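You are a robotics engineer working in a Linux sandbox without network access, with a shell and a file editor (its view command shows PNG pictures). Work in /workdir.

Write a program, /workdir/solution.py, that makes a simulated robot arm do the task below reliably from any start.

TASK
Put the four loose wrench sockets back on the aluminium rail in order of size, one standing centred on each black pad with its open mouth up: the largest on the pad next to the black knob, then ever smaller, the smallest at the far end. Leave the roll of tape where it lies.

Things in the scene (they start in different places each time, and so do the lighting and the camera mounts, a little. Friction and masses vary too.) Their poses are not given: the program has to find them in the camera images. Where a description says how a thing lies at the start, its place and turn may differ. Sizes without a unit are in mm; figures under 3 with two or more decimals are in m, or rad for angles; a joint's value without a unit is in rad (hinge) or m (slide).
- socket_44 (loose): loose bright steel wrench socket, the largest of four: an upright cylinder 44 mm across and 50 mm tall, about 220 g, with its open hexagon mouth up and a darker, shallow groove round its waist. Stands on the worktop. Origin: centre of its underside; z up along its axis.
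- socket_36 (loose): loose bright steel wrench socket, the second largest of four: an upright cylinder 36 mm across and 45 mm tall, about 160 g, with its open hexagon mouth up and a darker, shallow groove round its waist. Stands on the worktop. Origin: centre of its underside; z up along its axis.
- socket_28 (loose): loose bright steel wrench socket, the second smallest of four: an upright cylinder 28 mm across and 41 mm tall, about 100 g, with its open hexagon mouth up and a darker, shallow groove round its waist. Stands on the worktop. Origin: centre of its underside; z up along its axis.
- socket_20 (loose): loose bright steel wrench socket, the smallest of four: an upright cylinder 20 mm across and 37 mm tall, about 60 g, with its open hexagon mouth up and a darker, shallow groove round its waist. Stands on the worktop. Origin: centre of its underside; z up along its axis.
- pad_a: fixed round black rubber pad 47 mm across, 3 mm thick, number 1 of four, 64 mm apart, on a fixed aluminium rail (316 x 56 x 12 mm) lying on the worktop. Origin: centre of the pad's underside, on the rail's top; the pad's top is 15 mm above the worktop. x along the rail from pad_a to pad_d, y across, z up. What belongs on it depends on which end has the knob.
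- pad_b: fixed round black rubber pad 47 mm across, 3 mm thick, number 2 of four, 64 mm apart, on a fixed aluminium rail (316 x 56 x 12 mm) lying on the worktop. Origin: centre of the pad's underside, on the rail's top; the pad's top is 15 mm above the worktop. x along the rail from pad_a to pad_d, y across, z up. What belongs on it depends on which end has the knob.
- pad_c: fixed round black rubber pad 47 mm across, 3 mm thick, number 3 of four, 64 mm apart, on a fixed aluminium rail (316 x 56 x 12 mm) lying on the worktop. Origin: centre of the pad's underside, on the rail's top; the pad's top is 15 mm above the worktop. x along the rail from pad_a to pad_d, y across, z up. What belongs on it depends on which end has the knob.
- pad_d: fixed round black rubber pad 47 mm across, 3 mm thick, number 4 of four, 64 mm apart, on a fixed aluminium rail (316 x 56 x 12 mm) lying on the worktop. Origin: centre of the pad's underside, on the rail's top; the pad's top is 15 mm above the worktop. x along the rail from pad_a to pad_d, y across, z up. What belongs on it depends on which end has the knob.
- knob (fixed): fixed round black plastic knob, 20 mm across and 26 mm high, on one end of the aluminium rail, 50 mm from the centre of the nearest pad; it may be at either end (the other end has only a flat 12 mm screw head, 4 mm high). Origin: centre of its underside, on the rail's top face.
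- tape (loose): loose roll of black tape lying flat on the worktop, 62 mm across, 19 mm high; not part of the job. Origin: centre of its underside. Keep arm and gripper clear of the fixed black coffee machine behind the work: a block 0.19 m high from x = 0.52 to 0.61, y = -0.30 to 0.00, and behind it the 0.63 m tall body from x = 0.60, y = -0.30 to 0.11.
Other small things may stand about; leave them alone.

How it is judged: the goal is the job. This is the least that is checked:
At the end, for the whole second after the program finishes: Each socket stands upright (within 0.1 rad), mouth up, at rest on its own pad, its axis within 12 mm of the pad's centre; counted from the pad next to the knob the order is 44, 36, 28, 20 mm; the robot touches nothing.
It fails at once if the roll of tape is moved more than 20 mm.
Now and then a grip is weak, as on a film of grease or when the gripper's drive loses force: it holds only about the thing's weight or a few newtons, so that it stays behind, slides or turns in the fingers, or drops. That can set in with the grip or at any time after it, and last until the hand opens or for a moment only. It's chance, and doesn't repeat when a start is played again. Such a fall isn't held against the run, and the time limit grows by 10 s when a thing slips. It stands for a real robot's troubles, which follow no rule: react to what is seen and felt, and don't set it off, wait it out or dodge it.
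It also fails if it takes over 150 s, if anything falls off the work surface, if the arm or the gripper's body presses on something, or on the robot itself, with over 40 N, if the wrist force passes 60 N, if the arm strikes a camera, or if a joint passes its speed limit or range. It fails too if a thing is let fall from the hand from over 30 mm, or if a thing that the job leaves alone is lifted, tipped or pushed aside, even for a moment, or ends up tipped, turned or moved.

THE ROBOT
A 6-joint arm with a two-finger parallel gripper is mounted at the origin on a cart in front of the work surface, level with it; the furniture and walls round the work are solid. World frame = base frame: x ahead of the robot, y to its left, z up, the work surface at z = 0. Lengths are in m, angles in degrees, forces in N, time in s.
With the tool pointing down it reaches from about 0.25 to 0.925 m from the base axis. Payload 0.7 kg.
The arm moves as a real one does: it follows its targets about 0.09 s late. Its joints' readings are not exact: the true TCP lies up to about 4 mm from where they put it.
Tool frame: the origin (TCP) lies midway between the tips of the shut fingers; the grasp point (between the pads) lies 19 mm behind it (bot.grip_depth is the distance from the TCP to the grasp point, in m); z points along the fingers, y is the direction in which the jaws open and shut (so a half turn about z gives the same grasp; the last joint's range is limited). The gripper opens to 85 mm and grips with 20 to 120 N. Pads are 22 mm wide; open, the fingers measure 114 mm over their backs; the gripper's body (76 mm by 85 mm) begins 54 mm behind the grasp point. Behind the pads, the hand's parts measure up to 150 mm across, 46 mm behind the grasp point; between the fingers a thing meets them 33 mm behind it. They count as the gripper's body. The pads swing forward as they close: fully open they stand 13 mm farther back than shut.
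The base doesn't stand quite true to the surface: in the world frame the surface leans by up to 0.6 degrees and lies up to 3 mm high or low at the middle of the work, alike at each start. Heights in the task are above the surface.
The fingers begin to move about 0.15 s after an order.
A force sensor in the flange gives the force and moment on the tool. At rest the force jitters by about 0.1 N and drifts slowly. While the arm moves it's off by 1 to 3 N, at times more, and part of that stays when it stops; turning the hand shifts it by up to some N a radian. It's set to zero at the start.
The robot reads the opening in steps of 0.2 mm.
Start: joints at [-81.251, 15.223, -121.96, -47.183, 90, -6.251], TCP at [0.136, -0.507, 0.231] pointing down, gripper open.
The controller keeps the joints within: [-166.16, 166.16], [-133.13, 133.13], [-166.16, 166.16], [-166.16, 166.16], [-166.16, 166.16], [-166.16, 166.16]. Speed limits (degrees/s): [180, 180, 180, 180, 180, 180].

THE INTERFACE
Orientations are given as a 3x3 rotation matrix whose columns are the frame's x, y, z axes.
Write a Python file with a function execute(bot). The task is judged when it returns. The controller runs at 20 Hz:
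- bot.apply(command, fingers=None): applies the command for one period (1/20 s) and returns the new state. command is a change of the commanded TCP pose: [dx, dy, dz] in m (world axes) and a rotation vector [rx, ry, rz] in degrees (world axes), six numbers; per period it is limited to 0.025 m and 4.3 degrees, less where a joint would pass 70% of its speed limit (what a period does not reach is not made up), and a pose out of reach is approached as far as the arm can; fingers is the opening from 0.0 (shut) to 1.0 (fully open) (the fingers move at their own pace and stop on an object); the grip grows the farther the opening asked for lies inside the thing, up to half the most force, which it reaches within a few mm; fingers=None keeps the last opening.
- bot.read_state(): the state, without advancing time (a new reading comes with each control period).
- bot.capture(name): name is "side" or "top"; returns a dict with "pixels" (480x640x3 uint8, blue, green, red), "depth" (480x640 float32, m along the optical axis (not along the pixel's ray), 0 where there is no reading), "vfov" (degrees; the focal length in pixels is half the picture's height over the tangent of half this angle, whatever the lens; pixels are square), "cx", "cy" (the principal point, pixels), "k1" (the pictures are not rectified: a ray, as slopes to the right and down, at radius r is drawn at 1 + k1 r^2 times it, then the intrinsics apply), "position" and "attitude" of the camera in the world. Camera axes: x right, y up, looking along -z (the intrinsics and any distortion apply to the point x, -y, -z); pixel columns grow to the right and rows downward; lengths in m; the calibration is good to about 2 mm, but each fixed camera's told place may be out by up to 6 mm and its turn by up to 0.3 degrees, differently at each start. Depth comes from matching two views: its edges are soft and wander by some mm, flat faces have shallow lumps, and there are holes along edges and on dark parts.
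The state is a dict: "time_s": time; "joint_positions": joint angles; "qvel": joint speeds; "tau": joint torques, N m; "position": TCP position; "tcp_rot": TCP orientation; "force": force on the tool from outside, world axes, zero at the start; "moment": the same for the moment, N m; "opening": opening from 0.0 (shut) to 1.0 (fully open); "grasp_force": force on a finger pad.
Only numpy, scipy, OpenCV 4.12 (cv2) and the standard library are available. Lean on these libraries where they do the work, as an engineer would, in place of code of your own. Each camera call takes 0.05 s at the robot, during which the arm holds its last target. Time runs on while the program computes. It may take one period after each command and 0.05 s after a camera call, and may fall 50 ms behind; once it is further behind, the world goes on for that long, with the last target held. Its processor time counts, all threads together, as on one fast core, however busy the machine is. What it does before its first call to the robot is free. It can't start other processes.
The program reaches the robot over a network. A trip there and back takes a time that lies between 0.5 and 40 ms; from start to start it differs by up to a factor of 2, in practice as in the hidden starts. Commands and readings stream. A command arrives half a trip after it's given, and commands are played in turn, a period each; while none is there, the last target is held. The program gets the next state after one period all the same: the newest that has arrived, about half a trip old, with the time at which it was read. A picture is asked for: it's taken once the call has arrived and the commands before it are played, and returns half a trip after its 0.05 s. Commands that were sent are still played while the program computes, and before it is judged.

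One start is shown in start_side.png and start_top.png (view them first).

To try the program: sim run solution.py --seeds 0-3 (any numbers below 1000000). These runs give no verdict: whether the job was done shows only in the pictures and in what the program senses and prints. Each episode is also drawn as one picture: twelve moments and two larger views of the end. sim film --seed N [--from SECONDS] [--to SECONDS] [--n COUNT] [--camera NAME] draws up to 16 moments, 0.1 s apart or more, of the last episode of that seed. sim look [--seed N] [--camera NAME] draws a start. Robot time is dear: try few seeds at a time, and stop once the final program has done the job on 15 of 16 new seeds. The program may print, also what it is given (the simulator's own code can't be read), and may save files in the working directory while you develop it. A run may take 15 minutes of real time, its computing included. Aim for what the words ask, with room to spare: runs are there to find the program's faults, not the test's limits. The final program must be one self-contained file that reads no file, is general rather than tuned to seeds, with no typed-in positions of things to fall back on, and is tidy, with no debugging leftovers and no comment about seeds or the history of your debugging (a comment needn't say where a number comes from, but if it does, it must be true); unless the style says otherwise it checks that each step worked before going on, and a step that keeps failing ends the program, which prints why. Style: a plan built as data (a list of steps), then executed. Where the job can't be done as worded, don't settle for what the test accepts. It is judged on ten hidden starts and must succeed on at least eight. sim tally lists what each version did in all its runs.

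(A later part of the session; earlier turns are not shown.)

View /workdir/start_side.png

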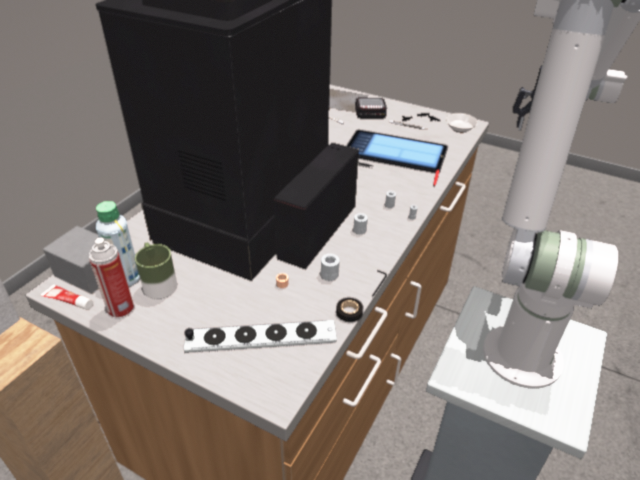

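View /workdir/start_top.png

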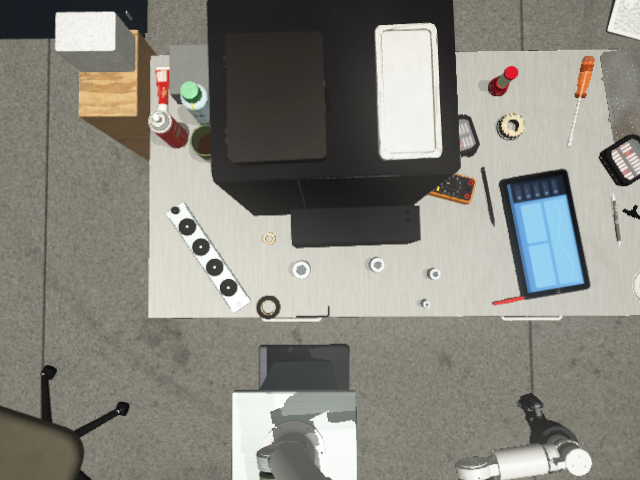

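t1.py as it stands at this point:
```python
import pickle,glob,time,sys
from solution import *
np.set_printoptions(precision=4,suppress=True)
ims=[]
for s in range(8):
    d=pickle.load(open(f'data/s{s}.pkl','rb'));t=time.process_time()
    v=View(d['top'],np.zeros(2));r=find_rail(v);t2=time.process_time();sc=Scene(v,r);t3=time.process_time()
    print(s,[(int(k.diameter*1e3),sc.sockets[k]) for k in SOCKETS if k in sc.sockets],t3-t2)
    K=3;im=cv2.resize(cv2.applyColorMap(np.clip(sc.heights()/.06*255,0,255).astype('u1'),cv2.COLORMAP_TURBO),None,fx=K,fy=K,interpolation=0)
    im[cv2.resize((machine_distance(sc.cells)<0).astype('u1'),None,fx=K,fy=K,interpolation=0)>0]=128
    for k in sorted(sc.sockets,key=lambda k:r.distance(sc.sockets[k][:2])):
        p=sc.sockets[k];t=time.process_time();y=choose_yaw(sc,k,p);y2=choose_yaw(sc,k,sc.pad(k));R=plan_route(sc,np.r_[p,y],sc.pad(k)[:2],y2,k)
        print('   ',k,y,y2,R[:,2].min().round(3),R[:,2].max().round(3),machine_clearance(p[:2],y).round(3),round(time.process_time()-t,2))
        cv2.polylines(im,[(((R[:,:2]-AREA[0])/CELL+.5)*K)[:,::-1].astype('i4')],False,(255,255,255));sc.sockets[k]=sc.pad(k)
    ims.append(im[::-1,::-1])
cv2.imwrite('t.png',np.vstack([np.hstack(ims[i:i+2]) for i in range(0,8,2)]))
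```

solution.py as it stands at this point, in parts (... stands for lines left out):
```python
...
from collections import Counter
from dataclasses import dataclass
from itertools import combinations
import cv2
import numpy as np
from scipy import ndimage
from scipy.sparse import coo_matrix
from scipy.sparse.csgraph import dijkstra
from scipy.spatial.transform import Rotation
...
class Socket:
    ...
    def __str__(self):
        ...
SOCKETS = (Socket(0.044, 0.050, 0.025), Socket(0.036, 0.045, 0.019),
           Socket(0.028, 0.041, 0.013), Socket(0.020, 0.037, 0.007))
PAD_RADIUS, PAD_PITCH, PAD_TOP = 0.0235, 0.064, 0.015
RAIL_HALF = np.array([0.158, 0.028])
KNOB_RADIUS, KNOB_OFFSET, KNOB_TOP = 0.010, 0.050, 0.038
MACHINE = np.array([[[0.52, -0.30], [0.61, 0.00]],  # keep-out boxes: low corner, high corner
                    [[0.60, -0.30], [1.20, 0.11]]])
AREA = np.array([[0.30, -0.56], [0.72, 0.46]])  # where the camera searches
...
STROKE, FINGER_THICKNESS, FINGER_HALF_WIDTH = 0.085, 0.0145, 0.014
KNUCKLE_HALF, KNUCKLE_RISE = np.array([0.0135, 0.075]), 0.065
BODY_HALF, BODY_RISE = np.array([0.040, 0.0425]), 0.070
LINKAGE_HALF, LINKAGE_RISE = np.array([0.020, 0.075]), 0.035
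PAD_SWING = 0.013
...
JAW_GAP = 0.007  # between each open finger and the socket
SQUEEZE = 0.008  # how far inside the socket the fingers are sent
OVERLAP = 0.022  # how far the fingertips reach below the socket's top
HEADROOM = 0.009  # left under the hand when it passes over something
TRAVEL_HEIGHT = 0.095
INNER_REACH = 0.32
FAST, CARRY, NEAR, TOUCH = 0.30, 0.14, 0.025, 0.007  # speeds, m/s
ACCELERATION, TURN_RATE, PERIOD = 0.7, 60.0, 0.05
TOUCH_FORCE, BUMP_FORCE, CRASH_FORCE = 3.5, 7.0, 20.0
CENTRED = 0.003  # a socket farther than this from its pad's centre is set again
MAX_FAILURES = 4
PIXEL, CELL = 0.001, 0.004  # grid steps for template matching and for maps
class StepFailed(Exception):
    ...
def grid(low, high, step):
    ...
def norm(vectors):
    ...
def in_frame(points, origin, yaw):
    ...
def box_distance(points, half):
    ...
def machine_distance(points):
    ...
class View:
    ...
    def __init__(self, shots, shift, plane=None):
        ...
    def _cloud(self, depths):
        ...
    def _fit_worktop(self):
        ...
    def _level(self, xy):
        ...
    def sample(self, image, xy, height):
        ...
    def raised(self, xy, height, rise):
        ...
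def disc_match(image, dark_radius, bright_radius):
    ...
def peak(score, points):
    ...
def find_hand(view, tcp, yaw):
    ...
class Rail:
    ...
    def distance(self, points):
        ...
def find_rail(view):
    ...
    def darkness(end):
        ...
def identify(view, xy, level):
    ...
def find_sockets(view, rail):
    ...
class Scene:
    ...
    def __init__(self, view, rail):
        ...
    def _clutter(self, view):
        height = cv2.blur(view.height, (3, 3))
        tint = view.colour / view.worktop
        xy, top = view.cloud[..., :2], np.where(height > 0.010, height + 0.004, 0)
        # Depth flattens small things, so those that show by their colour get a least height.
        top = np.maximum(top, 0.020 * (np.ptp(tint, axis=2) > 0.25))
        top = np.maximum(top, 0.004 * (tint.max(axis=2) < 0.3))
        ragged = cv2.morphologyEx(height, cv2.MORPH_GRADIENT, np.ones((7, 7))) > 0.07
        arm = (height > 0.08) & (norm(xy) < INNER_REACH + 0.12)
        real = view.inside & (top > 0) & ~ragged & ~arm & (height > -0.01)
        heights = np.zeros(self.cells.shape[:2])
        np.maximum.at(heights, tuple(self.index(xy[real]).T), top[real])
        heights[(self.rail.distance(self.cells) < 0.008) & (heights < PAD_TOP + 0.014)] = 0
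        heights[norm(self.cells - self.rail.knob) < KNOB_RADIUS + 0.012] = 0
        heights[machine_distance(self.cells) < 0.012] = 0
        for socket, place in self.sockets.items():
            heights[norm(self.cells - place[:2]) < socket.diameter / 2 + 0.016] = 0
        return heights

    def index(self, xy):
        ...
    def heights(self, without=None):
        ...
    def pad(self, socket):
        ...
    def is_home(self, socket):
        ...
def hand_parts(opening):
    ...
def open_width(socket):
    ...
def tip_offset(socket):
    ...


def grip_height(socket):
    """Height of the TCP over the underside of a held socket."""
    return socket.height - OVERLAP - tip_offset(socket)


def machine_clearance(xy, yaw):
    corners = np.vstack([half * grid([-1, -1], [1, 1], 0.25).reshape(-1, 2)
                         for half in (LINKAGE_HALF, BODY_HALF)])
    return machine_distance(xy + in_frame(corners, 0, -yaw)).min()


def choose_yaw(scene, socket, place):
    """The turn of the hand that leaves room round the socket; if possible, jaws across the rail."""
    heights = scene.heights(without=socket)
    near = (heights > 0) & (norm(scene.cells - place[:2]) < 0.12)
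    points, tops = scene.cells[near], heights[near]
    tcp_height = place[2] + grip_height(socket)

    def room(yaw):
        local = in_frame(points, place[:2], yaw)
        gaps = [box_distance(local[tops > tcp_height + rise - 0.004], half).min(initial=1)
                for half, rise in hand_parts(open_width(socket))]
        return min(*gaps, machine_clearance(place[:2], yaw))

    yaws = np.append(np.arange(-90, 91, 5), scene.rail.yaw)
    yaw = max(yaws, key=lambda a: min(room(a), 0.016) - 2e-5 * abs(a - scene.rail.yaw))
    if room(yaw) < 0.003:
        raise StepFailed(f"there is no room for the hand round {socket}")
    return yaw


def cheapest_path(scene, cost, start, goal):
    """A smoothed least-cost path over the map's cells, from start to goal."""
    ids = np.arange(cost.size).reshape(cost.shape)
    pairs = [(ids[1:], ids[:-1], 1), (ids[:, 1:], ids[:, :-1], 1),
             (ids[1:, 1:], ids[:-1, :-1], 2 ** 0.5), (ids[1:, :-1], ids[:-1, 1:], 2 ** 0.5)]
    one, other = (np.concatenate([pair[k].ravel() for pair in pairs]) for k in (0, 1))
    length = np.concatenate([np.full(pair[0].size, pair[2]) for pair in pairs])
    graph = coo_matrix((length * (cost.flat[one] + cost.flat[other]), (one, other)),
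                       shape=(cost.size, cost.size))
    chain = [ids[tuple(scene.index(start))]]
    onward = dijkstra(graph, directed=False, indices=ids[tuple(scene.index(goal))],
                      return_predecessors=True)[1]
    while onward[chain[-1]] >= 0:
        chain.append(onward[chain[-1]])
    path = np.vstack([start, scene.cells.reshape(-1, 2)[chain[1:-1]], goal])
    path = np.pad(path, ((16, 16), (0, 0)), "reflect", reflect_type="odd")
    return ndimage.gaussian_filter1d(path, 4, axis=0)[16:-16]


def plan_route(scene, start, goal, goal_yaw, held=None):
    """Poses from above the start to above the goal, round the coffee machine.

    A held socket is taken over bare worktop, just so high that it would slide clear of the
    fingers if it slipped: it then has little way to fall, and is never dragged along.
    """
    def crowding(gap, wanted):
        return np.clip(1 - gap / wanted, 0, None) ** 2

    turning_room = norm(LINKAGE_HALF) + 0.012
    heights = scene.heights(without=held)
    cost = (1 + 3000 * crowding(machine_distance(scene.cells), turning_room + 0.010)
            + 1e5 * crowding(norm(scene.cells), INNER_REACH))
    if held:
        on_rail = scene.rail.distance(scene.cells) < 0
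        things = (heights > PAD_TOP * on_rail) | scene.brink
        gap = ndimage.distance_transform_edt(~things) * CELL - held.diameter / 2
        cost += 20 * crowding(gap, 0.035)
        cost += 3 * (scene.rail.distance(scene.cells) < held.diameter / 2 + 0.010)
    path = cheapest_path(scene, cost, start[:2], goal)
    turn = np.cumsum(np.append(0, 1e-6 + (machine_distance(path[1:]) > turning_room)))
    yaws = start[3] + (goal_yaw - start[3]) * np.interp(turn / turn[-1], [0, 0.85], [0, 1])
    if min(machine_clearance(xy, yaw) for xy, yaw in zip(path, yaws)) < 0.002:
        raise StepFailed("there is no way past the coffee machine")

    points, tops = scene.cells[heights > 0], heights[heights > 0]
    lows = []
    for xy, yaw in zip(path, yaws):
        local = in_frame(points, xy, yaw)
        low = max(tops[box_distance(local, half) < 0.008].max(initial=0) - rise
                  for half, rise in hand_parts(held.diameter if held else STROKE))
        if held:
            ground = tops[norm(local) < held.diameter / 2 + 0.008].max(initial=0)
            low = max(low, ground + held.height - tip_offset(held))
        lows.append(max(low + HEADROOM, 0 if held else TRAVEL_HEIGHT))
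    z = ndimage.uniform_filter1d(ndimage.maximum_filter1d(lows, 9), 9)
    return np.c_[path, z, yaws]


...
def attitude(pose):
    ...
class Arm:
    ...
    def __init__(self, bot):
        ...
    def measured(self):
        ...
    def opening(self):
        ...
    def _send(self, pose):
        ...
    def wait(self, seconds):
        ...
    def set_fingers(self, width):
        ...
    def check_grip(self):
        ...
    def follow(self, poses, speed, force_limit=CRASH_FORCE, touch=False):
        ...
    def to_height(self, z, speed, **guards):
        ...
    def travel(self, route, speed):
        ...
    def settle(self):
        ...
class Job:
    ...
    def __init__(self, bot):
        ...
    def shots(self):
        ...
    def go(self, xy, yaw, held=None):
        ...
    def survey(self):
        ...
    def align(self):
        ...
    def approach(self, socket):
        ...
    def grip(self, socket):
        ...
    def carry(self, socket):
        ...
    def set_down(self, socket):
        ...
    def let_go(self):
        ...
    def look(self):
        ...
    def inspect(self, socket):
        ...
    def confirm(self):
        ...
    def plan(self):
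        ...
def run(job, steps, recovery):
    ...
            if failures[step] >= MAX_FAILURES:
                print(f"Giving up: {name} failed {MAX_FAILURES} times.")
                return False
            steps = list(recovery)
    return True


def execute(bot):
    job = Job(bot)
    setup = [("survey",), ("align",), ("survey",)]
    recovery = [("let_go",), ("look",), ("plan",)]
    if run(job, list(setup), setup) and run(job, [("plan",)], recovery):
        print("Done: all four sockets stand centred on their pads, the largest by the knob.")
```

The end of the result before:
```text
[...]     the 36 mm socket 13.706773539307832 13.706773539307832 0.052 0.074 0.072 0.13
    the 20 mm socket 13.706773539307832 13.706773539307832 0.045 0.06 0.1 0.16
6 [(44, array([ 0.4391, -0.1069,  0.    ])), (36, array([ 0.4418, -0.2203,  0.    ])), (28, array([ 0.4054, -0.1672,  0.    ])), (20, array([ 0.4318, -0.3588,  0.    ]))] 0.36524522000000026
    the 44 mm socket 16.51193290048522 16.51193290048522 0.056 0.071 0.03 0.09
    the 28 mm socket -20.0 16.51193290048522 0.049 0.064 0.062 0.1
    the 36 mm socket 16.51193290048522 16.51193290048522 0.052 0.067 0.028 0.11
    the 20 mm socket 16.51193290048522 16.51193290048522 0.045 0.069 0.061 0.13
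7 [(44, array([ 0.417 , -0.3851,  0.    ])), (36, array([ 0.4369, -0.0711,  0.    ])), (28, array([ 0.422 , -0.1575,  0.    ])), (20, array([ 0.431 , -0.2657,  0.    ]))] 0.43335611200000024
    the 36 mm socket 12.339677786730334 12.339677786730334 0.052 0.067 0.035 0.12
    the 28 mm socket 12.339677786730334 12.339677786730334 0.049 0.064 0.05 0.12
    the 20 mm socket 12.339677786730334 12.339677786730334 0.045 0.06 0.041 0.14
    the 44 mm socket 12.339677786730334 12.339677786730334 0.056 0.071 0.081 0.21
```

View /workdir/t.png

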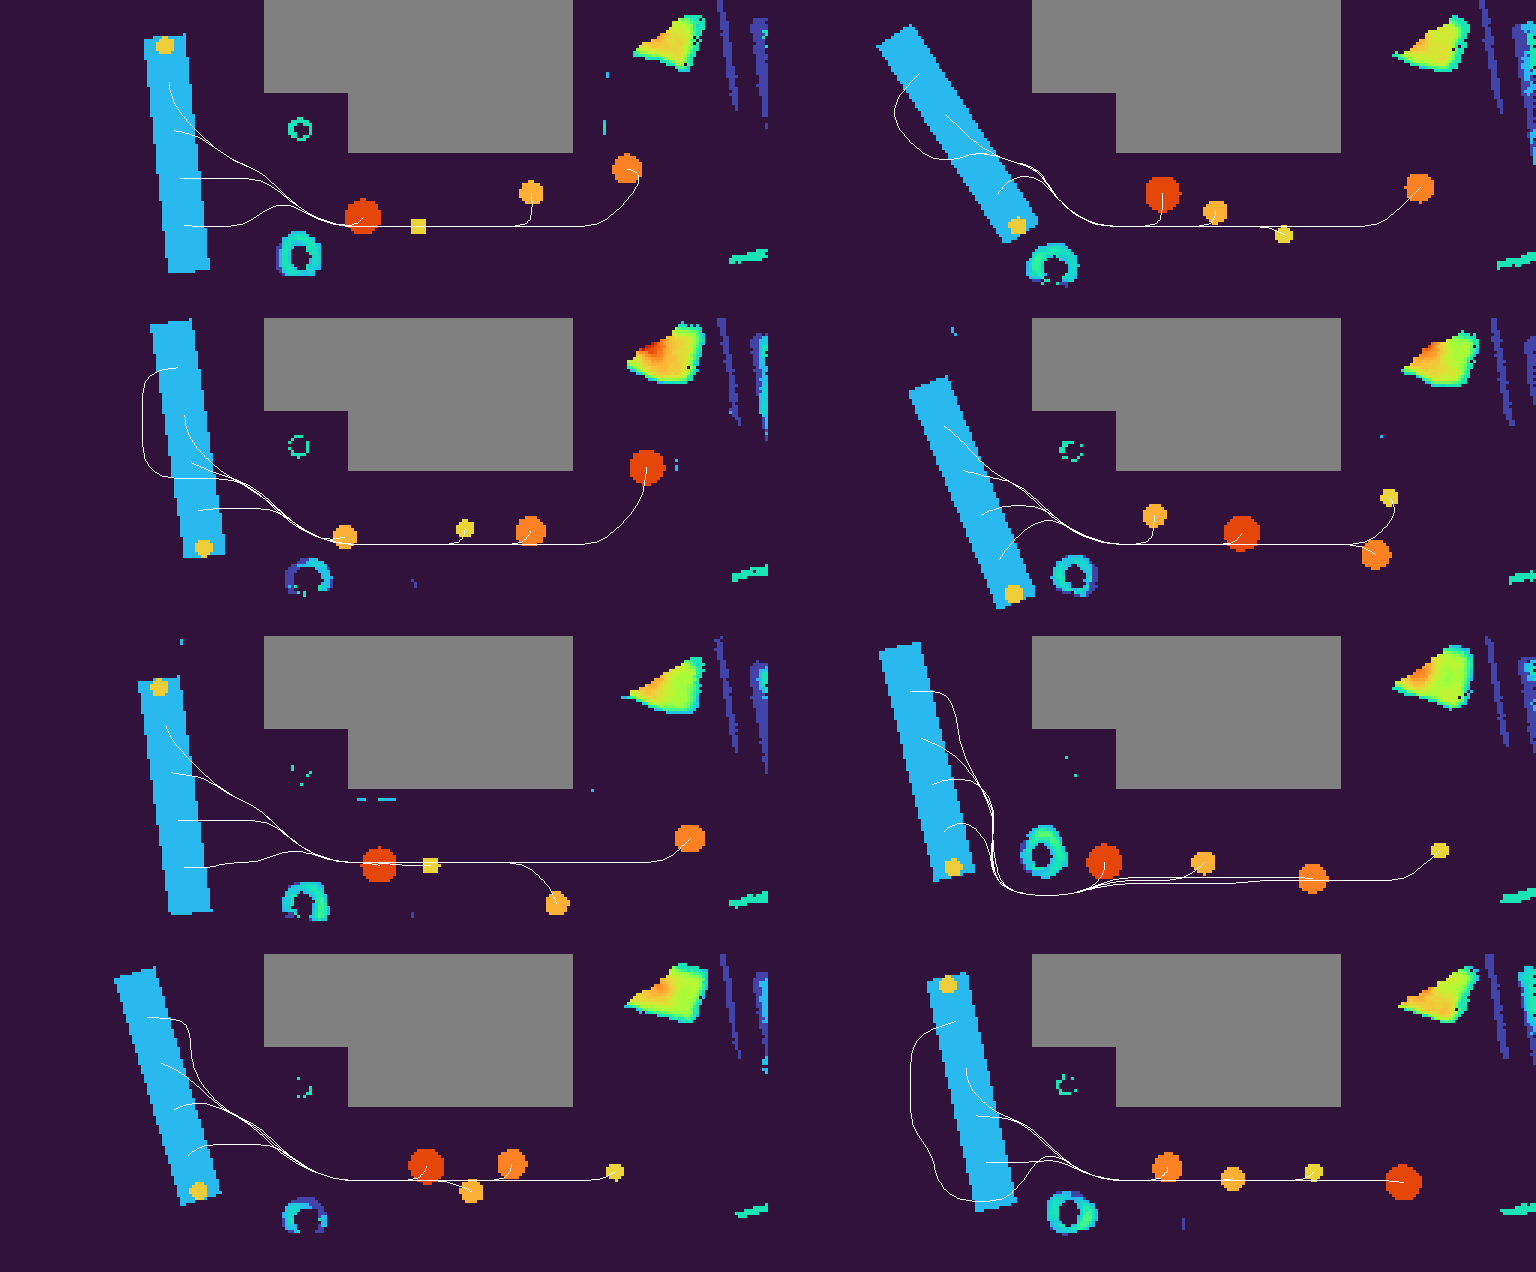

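```bash
cd /workdir; python3 - <<'E'
s=open('solution.py').read()
def cut(a,b,new):
    global s
    i=s.index(a);j=s.index(b,i);s=s[:i]+new+s[j:]
cut('def machine_clearance','def choose_yaw','''def machine_clearance(xy, yaw):
    """Gap between the hand and the coffee machine, for one turn and one or many places."""
    xy = np.asarray(xy)[..., None, :]
    signs = np.array([[1, 1], [1, -1], [-1, 1], [-1, -1]])
    corners = in_frame(np.where(signs > 0, MACHINE[:, :1], MACHINE[:, 1:]).reshape(-1, 2), xy, yaw)
    return np.min([np.minimum(machine_distance(xy + in_frame(half * signs, 0, -yaw)).min(axis=-1),
                              box_distance(corners, half).min(axis=-1))
                   for half in (LINKAGE_HALF, BODY_HALF)], axis=0)


''')
cut('def cheapest_path','    points, tops = scene.cells[heights > 0]','''def cheapest_path(cost, start, goal):
    """A smoothed least-cost path over a grid, in fractional indices."""
    ids = np.arange(cost.size).reshape(cost.shape)
    pairs = [(ids[1:], ids[:-1], 1), (ids[:, 1:], ids[:, :-1], 1),
             (ids[1:, 1:], ids[:-1, :-1], 2 ** 0.5), (ids[1:, :-1], ids[:-1, 1:], 2 ** 0.5)]
    one, other = (np.concatenate([pair[k].ravel() for pair in pairs]) for k in (0, 1))
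    length = np.concatenate([np.full(pair[0].size, pair[2]) for pair in pairs])
    graph = coo_matrix((length * (cost.flat[one] + cost.flat[other]), (one, other)),
                       shape=(cost.size, cost.size))
    first, last = np.ravel_multi_index(np.round([start, goal]).astype(int).T, cost.shape, "clip")
    onward = dijkstra(graph, directed=False, indices=last, return_predecessors=True)[1]
    chain = [first]
    while chain[-1] != last:
        chain.append(onward[chain[-1]])
    path = np.vstack([start, np.transpose(np.unravel_index(chain, cost.shape))[1:-1], goal])
    path = np.pad(path, ((16, 16), (0, 0)), "reflect", reflect_type="odd")
    return ndimage.gaussian_filter1d(path, 3, axis=0)[16:-16]


def crowding(gap, wanted):
    return np.clip(1 - gap / wanted, 0, None) ** 2


def plan_route(scene, start, goal, goal_yaw, held=None):
    """Poses from above the start to above the goal, round the coffee machine.

    A held socket is taken over bare worktop, just so high that it would slide clear of the
    fingers if it slipped: it then has little way to fall, and is never dragged along.
    """
    def distance_to(mask):
        return ndimage.distance_transform_edt(~mask) * CELL

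    heights = scene.heights(without=held)
    gap = machine_distance(scene.cells) - BODY_HALF[1]
    cost = (1 + 3000 * crowding(gap, 0.022) + 10 * crowding(gap, 0.060)
            + 1e5 * crowding(norm(scene.cells), INNER_REACH))
    if held:
        off_rail = scene.rail.distance(scene.cells)
        gap = distance_to(heights > PAD_TOP * (off_rail < 0)) - held.diameter / 2
        cost += 30 * crowding(gap, 0.015) + 10 * crowding(gap, 0.035)
        cost += 300 * crowding(distance_to(scene.brink), 0.065)
        cost += 8 * (off_rail < held.diameter / 2 + 0.010)
    path = AREA[0] + CELL * cheapest_path(cost, (start[:2] - AREA[0]) / CELL, (goal - AREA[0]) / CELL)

    # The turn of the hand is a second path, over (place along the first path, yaw).
    choices = np.arange(-90, 91, 2.0)
    gap = np.transpose([machine_clearance(path, yaw) for yaw in choices])
    ends = np.c_[[0, len(path) - 1], np.interp([start[3], goal_yaw], choices, range(len(choices)))]
    along, turn = cheapest_path(1 + 300 * crowding(gap, 0.022), *ends).T
    path = np.transpose([np.interp(along, range(len(path)), column) for column in path.T])
    yaws = np.interp(turn, range(len(choices)), choices)
    if min(machine_clearance(xy, yaw) for xy, yaw in zip(path, yaws)) < 0.002:
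        raise StepFailed("there is no way past the coffee machine")

''')
s=s.replace("np.ptp(tint, axis=2) > 0.25","np.ptp(tint, axis=2) > 0.16")
open('solution.py','w').write(s)
E
sed -i 's/machine_clearance(p\[:2\],y).round(3)/machine_clearance(p[:2],y).round(3),min(machine_clearance(q[:2],q[3]) for q in R).round(3),R[::20,3].round()/; s/k,y,y2,/k,round(y),round(y2),/' t1.py; python3 t1.py
```

View /workdir/t.png

```text
0 [(44, array([ 0.4325, -0.0222,  0.    ])), (36, array([ 0.4964, -0.375 ,  0.    ])), (28, array([ 0.4645, -0.247 ,  0.    ])), (20, array([ 0.42 , -0.096,  0.   ]))] 0.49601123400000025
    the 44 mm socket 6 6 0.056 0.071 0.043 0.02 [  6. -30. -32. -30.] 0.18
    the 20 mm socket 6 6 0.045 0.06 0.056 0.029 [6. 6. 6. 6.] 0.2
    the 28 mm socket 0 6 0.049 0.064 0.016 0.016 [-0.  6.  6.  6.  6.  6.  6.] 0.2
    the 36 mm socket 10 6 0.052 0.067 0.016 0.016 [10. 10.  7.  6.  6.  6.  6.  6.  6.] 0.2
1 [(44, array([ 0.4634, -0.0641,  0.    ])), (36, array([ 0.472 , -0.4077,  0.    ])), (28, array([ 0.4396, -0.1352,  0.    ])), (20, array([ 0.4092, -0.2261,  0.    ]))] 0.5019538099999998
    the 44 mm socket 0 33 0.056 0.071 0.017 0.017 [-0.  6.  6. 31.] 0.17
    the 28 mm socket 33 33 0.049 0.064 0.023 0.021 [ 33.  -7. -12. -12. -10.  28.] 0.22
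    the 20 mm socket 33 33 0.045 0.06 0.053 0.021 [ 33.  32.  32.  26. -14. -52. -42.  -2.] 0.29
    the 36 mm socket 33 33 0.052 0.067 0.063 0.021 [33. 30. 30. -2. -6. -6. -6.  8.] 0.31
2 [(44, array([ 0.5231, -0.4002,  0.    ])), (36, array([ 0.4375, -0.2455,  0.    ])), (28, array([0.4295, 0.0023, 0.    ])), (20, array([ 0.4412, -0.1582,  0.    ]))] 0.4160739040000001
    the 28 mm socket -5 8 0.049 0.064 0.05 0.021 [ -5. -12. -12.  -4.] 0.16
    the 20 mm socket 8 8 0.045 0.06 0.033 0.033 [8. 8. 8. 8. 8. 8. 8. 8.] 0.27
    the 36 mm socket 8 8 0.052 0.067 0.037 0.029 [8. 8. 8. 8. 8. 8.] 0.24
    the 44 mm socket 8 8 0.056 0.071 0.023 0.02 [ 8. 20. 15.  8.  8.  8.  8.  8.  8.] 0.29
3 [(44, array([ 0.4352, -0.1698,  0.    ])), (36, array([ 0.407 , -0.3483,  0.    ])), (28, array([ 0.4589, -0.0535,  0.    ])), (20, array([ 0.483, -0.367,  0.   ]))] 0.509835432
    the 28 mm socket 5 22 0.049 0.064 0.018 0.018 [ 5. 20. 22. 22.] 0.17
    the 44 mm socket 22 22 0.056 0.071 0.032 0.021 [22. 10. 10. 16. 22.] 0.19
    the 36 mm socket 22 22 0.052 0.067 0.083 0.021 [22. 20. 20. 20. 20. 20. 22.] 0.25
    the 20 mm socket 22 22 0.045 0.06 0.02 0.02 [ 22.  18.  18.  18.  -0. -35. -36. -38. -22.  18.] 0.3
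4 [(44, array([ 0.4162, -0.0439,  0.    ])), (36, array([ 0.452 , -0.4583,  0.    ])), (28, array([ 0.365 , -0.2803,  0.    ])), (20, array([ 0.416 , -0.1125,  0.    ]))] 0.5079498180000002
    the 44 mm socket 0 8 0.056 0.071 0.064 0.02 [ -0. -40. -48. -50. -30.] 0.22
    the 20 mm socket 8 8 0.045 0.06 0.059 0.04 [8. 8. 8. 8. 8.] 0.2
    the 28 mm socket 8 8 0.049 0.064 0.111 0.037 [8. 8. 8. 8. 8. 8. 8.] 0.28
    the 36 mm socket 8 8 0.052 0.067 0.1 0.032 [8. 8. 8. 8. 8. 8. 8. 8. 8.] 0.26
5 [(44, array([0.4202, 0.0133, 0.    ])), (36, array([ 0.3988, -0.2643,  0.    ])), (28, array([ 0.4199, -0.1194,  0.    ])), (20, array([ 0.436, -0.434,  0.   ]))] 0.49486045999999995
    the 44 mm socket 25 14 0.056 0.071 0.046 0.02 [ 25. -14. -30.   7.] 0.18
    the 28 mm socket 14 14 0.049 0.064 0.051 0.021 [ 14. -26. -36. -18. -12.   8.] 0.22
    the 36 mm socket 14 14 0.052 0.067 0.072 0.021 [ 14.   9. -26. -36. -36. -10.  11.] 0.25
    the 20 mm socket 14 14 0.045 0.06 0.1 0.021 [ 14.  14.  14.  14.  14.  -8. -34. -28. -28. -18.] 0.34
6 [(44, array([ 0.4391, -0.1069,  0.    ])), (36, array([ 0.4418, -0.2203,  0.    ])), (28, array([ 0.4054, -0.1672,  0.    ])), (20, array([ 0.4318, -0.3588,  0.    ]))] 0.3896005729999992
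    the 44 mm socket 17 17 0.056 0.071 0.03 0.026 [17. 16. 16. 16. 17.] 0.13
    the 28 mm socket -20 17 0.049 0.064 0.062 0.02 [-20. -10. -10. -10. -10.  -6.] 0.16
    the 36 mm socket 17 17 0.052 0.067 0.028 0.028 [17. 16. 16. 16. 16. 16.] 0.16
    the 20 mm socket 17 17 0.045 0.06 0.061 0.021 [ 17.  16.  16.  16.  -8. -30. -30. -32. -20.] 0.27
7 [(44, array([ 0.417 , -0.3851,  0.    ])), (36, array([ 0.4369, -0.0711,  0.    ])), (28, array([ 0.422 , -0.1575,  0.    ])), (20, array([ 0.431 , -0.2657,  0.    ]))] 0.3601228669999994
    the 36 mm socket 12 12 0.052 0.067 0.035 0.013 [12. -0. -0.  0.] 0.13
    the 28 mm socket 12 12 0.049 0.064 0.05 0.025 [12. 12. 12. 12. 12.] 0.14
    the 20 mm socket 12 12 0.045 0.06 0.041 0.031 [12. 12. 12. 12. 12. 12.] 0.16
    the 44 mm socket 12 12 0.056 0.108 0.081 0.022 [12. 12. 12. 12. 12. 12. 12. 12. 12. 12. 12. 12.] 0.31
```

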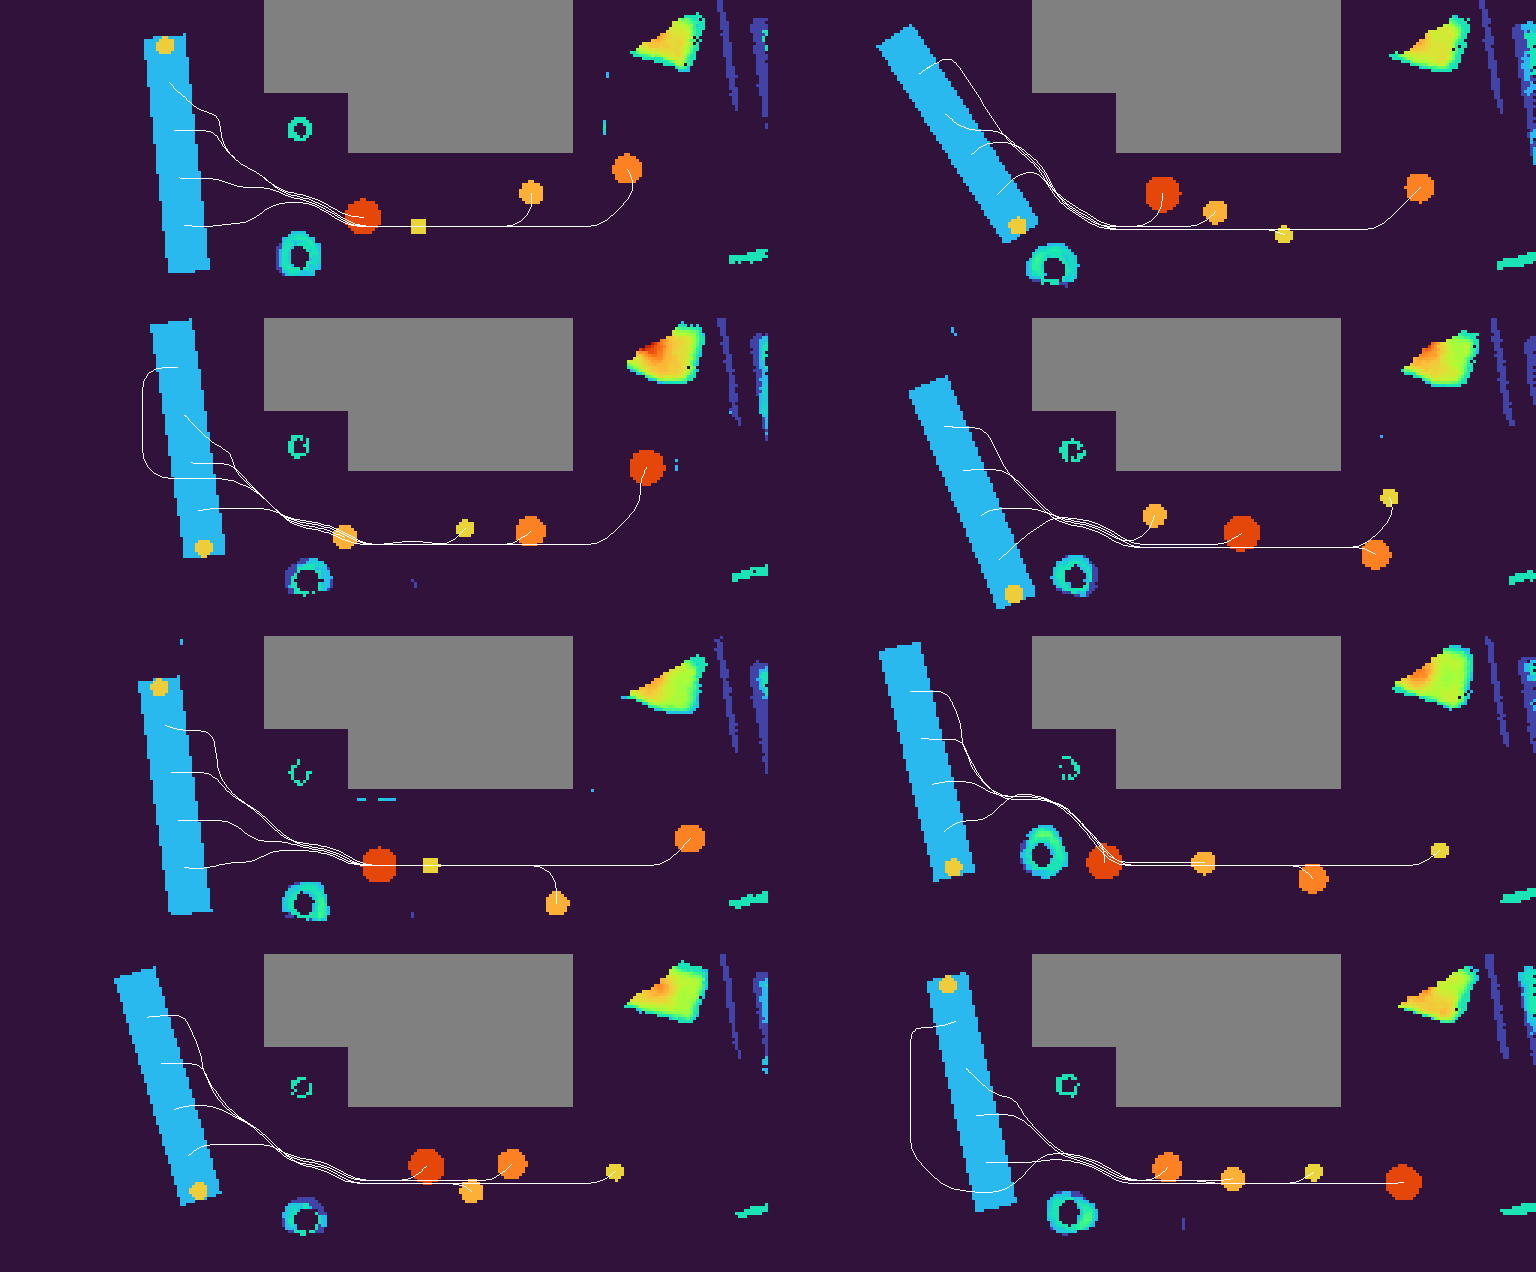

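```bash
cd /workdir; sed -i 's/cost += 30 \* crowding(gap, 0.015) + 10/cost += 150 * crowding(gap, 0.018) + 10/' solution.py
cat > mkdev.py <<'E'
import sys
s=open('solution.py').read()
s+='''

import pickle as _pk, time as _tm
_execute=execute
class _Bot:
    def __init__(s,b): s.b=b;s.log=[];s.pics=[];s.step=None;s.hook=None
    def read_state(s): return s.b.read_state()
    def apply(s,c,f=None):
        if s.hook: c,f=s.hook(s,c,f)
        r=s.b.apply(c,f);s.log.append((s.step,f,r));return r
    def capture(s,n):
        r=s.b.capture(n);s.pics.append((s.step,n,r));return r
def _wrap(name):
    o=getattr(Job,name)
    def f(j,*a):
        j.bot.step=(name,*map(str,a));j.bot.job=j;t=j.arm.state['time_s'];n=len(j.bot.log)
        try: return o(j,*a)
        finally:
            L=[l[2] for l in j.bot.log[n:]]
            if name=='align': print('shift',(j.shift*1e3).round(1))
            if name=='grip': print(f"  {t:.1f} grip {a[0]} open {j.arm.opening*1e3:.1f} F {j.arm.state['grasp_force']:.0f} yaw {j.arm.pose[3]:.0f}",end='')
            if name=='carry' and L: print(f" | carry Fmin {min(l['grasp_force'] for l in L):.0f}",end='')
            if name=='set_down' and L: print(f" | down dz {(j.arm.pose[2]-PAD_TOP-grip_height(a[0]))*1e3:.1f} peak {max(l['force'][2] for l in L)-L[5]['force'][2]:.0f}",end='')
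            if name=='inspect' and a[0] in j.scene.sockets: print(' | miss',((j.scene.sockets[a[0]]-j.scene.pad(a[0]))*1e3).round(1)[:2],'aim',(j.aim*1e3).round(1))
    setattr(Job,name,f)
for _n in ('align','approach','grip','carry','set_down','inspect'): _wrap(_n)
HOOK=None
'''+(open(sys.argv[1]).read() if len(sys.argv)>1 else '')+'''
def execute(bot):
    b=_Bot(bot);b.hook=HOOK
    try: _execute(b)
    finally:
        j=b.job;print('end',{int(k.diameter*1e3):round(float(norm(v-j.scene.pad(k)))*1e3,1) for k,v in j.scene.sockets.items()})
        b.capture('top');b.capture('side')
        tag=f"{b.pics[0][2]['position'][0]*1e5:.0f}";print('tag',tag)
        _pk.dump((b.log,b.pics,j.shift),open(f'/workdir/data/run_{tag}.pkl','wb'))
'''
open('dev.py','w').write(s)
E
python3 mkdev.py; sim run dev.py --seeds 0-2
```

```text
seed 0: stopped at 115.00 s: the program stopped with an error, or used up its computing time (115.0 s, 5.5 s of it while the program computed)
  peaks (forces smoothed over 0.04 s; joint_speed as a share of its limit): {'wrist_N': 13.3, 'joint_speed': 0.48}
  printed:
    Traceback (most recent call last):
      File "/workdir/dev.py", line 714, in execute
        _pk.dump((b.log,b.pics,j.shift),open(f'/workdir/data/run_{tag}.pkl','wb'))
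        ~~~~~~~~^^^^^^^^^^^^^^^^^^^^^^^^^^^^^^^^^^^^^^^^^^^^^^^^^^^^^^^^^^^^^^^^^^
    OSError: [Errno 27] File too large
    shift [-5.3  2.6]
      9.2 grip the 44 mm socket open 42.3 F 61 yaw 6 | carry Fmin 61 | down dz 0.1 peak 8 | miss [2.1 0.1] aim [-0.   0.1]
      25.2 grip the 20 mm socket open 18.1 F 59 yaw 6 | carry Fmin 59 | down dz 0.8 peak 14 | miss [4.1 1.6] aim [ 0.1 -0.7]
    36.2 s: inspect failed: the 20 mm socket stands 4.4 mm off its pad's centre
      41.4 grip the 20 mm socket open 18.1 F 59 yaw 6 | carry Fmin 59 | down dz 0.3 peak 13 | miss [0.4 0.3] aim [ 0.1 -0.9]
      54.9 grip the 28 mm socket open 26.1 F 60 yaw 6 | carry Fmin 60 | down dz 7.6 peak 9 | miss [4.6 0.1] aim [ 0.1 -0.6]
    66.4 s: inspect failed: the 28 mm socket stands 4.6 mm off its pad's centre
      71.6 grip the 28 mm socket open 26.1 F 60 yaw 6 | carry Fmin 59 | down dz 0.5 peak 12 | miss [0.2 0.1] aim [ 0.1 -0.7]
      86.0 grip the 36 mm socket open 34.1 F 62 yaw 6 | carry Fmin 61 | down dz 2.0 peak 12 | miss [6.  0.2] aim [ 0.  -0.4]
    99.8 s: inspect failed: the 36 mm socket stands 6.0 mm off its pad's centre
      105.2 grip the 36 mm socket open 34.3 F 60 yaw 6 | carry Fmin 60 | down dz 0.5 peak 10 | miss [ 0.3 -0.3] aim [ 0.  -0.2]
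    Done: all four sockets stand centred on their pads, the largest by the knob.
    end {44: 2.1, 36: 0.4, 28: 0.3, 20: 0.5}
    tag 46019
seed 1: stopped at 122.47 s: the program stopped with an error, or used up its computing time (122.47 s, 5.58 s of it while the program computed)
  peaks (forces smoothed over 0.04 s; joint_speed as a share of its limit): {'wrist_N': 7.42, 'joint_speed': 0.46}
  printed:
    Traceback (most recent call last):
      File "/workdir/dev.py", line 714, in execute
        _pk.dump((b.log,b.pics,j.shift),open(f'/workdir/data/run_{tag}.pkl','wb'))
        ~~~~~~~~^^^^^^^^^^^^^^^^^^^^^^^^^^^^^^^^^^^^^^^^^^^^^^^^^^^^^^^^^^^^^^^^^^
    OSError: [Errno 27] File too large
    shift [ 3.1 -4.8]
      9.8 grip the 44 mm socket open 42.3 F 61 yaw -0 | carry Fmin 61 | down dz 1.0 peak 9 | miss [1.9 0.2] aim [-0.3  0.5]
      25.3 grip the 28 mm socket open 26.1 F 60 yaw 33 | carry Fmin 59 | down dz 0.4 peak 6 | miss [3. 2.] aim [-0.3  0.5]
    37.9 s: inspect failed: the 28 mm socket stands 3.6 mm off its pad's centre
      43.4 grip the 28 mm socket open 26.1 F 60 yaw 33 | carry Fmin 59 | down dz 0.5 peak 6 | miss [ 0.1 -0.1] aim [-0.4  0.6]
      57.4 grip the 20 mm socket open 17.9 F 59 yaw 33 | carry Fmin 59 | down dz 0.3 peak 6 | miss [3.4 1.8] aim [-0.5  0.8]
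    72.4 s: inspect failed: the 20 mm socket stands 3.9 mm off its pad's centre
      78.4 grip the 20 mm socket open 18.1 F 59 yaw 33 | carry Fmin 59 | down dz 0.3 peak 7 | miss [ 0.3 -0. ] aim [-0.6  0.9]
      93.6 grip the 36 mm socket open 34.1 F 61 yaw 33 | carry Fmin 61 | down dz 2.1 peak 7 | miss [4.3 3.3] aim [-0.4  0.6]
    107.4 s: inspect failed: the 36 mm socket stands 5.5 mm off its pad's centre
      112.7 grip the 36 mm socket open 34.3 F 60 yaw 33 | carry Fmin 60 | down dz 0.5 peak 9 | miss [0.3 0.3] aim [-0.4  0.6]
    Done: all four sockets stand centred on their pads, the largest by the knob.
    end {36: 0.4, 44: 1.9, 28: 0.1, 20: 0.4}
    tag 45995
seed 2: stopped at 142.03 s: the program stopped with an error, or used up its computing time (142.03 s, 6.1 s of it while the program computed)
  peaks (forces smoothed over 0.04 s; joint_speed as a share of its limit): {'wrist_N': 11.51, 'joint_speed': 0.47}
  printed:
    Traceback (most recent call last):
      File "/workdir/dev.py", line 714, in execute
        _pk.dump((b.log,b.pics,j.shift),open(f'/workdir/data/run_{tag}.pkl','wb'))
        ~~~~~~~~^^^^^^^^^^^^^^^^^^^^^^^^^^^^^^^^^^^^^^^^^^^^^^^^^^^^^^^^^^^^^^^^^^
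    OSError: [Errno 27] File too large
    shift [-5.5  0.9]
      9.9 grip the 28 mm socket open 26.1 F 59 yaw -0 | carry Fmin 010.9 s: carry failed: the 28 mm socket is not in the hand
      16.9 grip the 28 mm socket open 26.1 F 59 yaw 5 | carry Fmin 59 | down dz -0.3 peak 7 | miss [2.7 1.5] aim [ 0.1 -0.8]
    28.4 s: inspect failed: the 28 mm socket stands 3.1 mm off its pad's centre
      33.8 grip the 28 mm socket open 26.1 F 60 yaw 8 | carry Fmin 59 | down dz 0.5 peak 10 | miss [0.1 0.6] aim [ 0.2 -1.1]
      47.4 grip the 20 mm socket open 18.1 F 59 yaw 8 | carry Fmin 59 | down dz -0.0 peak 8 | miss [ 3.7 -0.2] aim [ 0.1 -0.6]
    61.5 s: inspect failed: the 20 mm socket stands 3.7 mm off its pad's centre
      67.3 grip the 20 mm socket open 17.9 F 59 yaw 8 | carry Fmin 59 | down dz 0.3 peak 6 | miss [ 0.6 -0.3] aim [ 0.1 -0.4]
      81.7 grip the 36 mm socket open 34.1 F 60 yaw 8 | carry Fmin 60 | down dz 1.2 peak 11 | miss [4.3 1.9] aim [ 0.2 -1.3]
    94.1 s: inspect failed: the 36 mm socket stands 4.7 mm off its pad's centre
      99.7 grip the 36 mm socket open 34.3 F 60 yaw 8 | carry Fmin 60 | down dz 0.7 peak 10 | miss [-0.4  0.1] aim [ 0.2 -1.4]
      114.1 grip the 44 mm socket open 42.0 F 63 yaw 8 | carry Fmin 62 | down dz 2.7 peak 13 | miss [4.4 1.7] aim [ 0.3 -2.1]
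    127.5 s: inspect failed: the 44 mm socket stands 4.7 mm off its pad's centre
      132.5 grip the 44 mm socket open 42.3 F 61 yaw 8 | carry Fmin 61 | down dz 0.8 peak 11 | miss [-0.1  0.1] aim [ 0.3 -2.1]
    Done: all four sockets stand centred on their pads, the largest by the knob.
    end {28: 0.6, 36: 0.4, 44: 0.1, 20: 0.6}
    tag 44628
seed 0 drawn, picture: /workdir/pics/film_15_0.png
seed 1 drawn, picture: /workdir/pics/film_15_1.png
seed 2 drawn, picture: /workdir/pics/film_15_2.png
3 run
```

View /workdir/pics/film_15_2.png

```bash
cd /workdir; ls -la data; rm data/run_*; ulimit -f; sim film --seed 2 --from 10.2 --to 11.8 --n 8 --camera side
```

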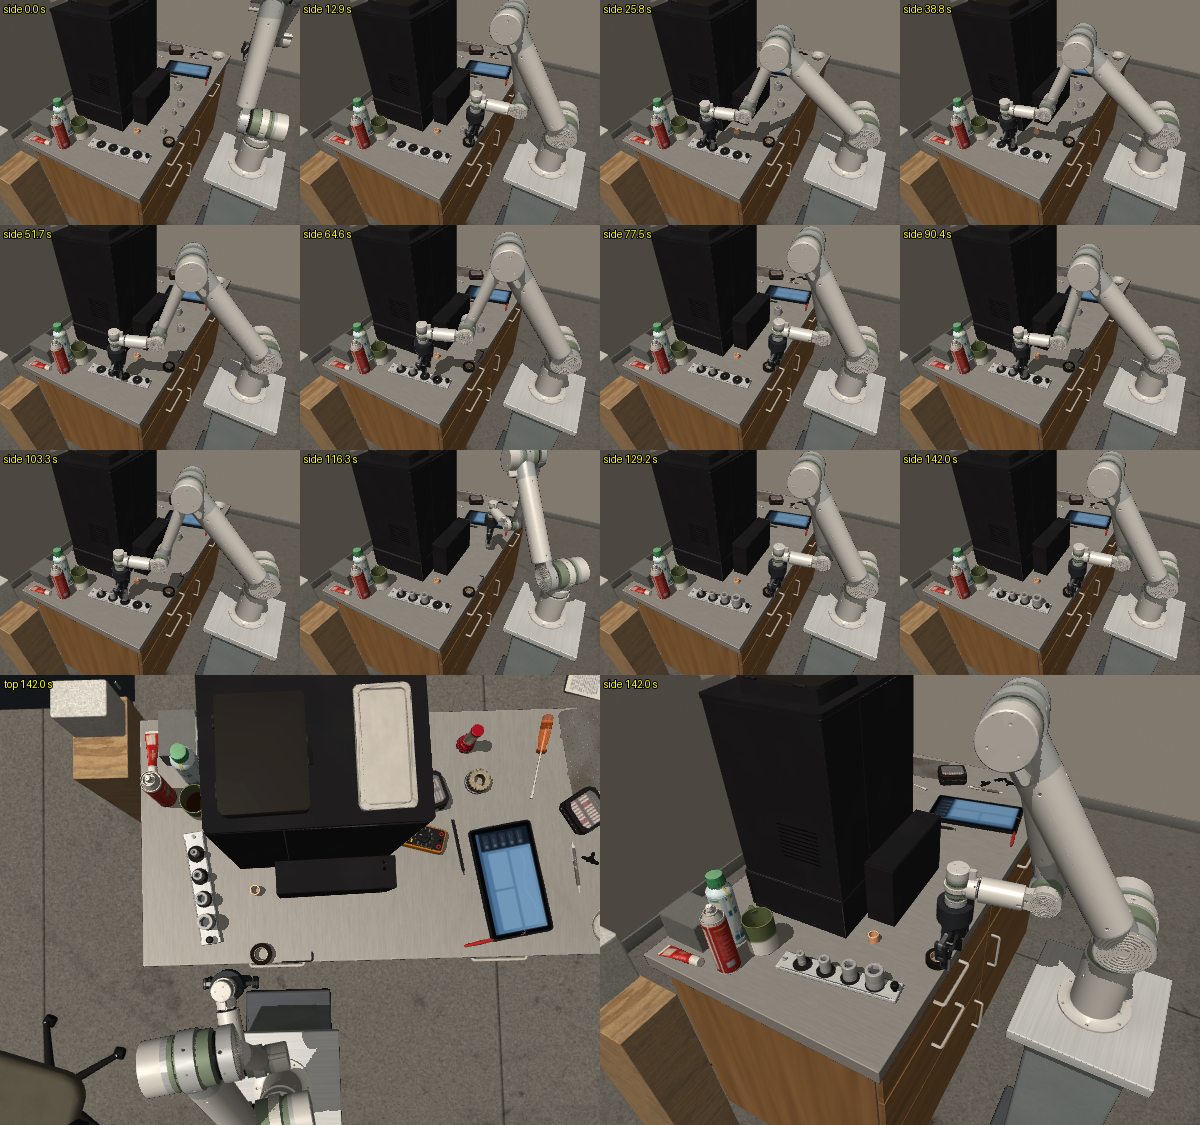

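```text
total 449012
drwxr-xr-x 2 agent agent     4096 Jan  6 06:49 .
drwxr-xr-x 4 agent agent     4096 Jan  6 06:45 ..
-rw-r--r-- 1 agent agent 51745832 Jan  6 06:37 probe.pkl
-rw-r--r-- 1 agent agent 34521394 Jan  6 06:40 probe2_-0.062.pkl
-rw-r--r-- 1 agent agent 34520843 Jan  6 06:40 probe2_-0.069.pkl
-rw-r--r-- 1 agent agent 67108864 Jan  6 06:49 run_44628.pkl
-rw-r--r-- 1 agent agent 67108864 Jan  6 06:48 run_45995.pkl
-rw-r--r-- 1 agent agent 67108864 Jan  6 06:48 run_46019.pkl
-rw-r--r-- 1 agent agent 17206577 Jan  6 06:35 s0.pkl
-rw-r--r-- 1 agent agent 17206577 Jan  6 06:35 s1.pkl
-rw-r--r-- 1 agent agent 17206577 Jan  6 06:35 s2.pkl
-rw-r--r-- 1 agent agent 17206577 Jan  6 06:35 s3.pkl
-rw-r--r-- 1 agent agent 17206577 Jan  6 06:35 s4.pkl
-rw-r--r-- 1 agent agent 17206577 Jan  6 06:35 s5.pkl
-rw-r--r-- 1 agent agent 17206577 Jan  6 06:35 s6.pkl
-rw-r--r-- 1 agent agent 17206577 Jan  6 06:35 s7.pkl
unlimited
picture: /workdir/pics/part_0_2.png
```

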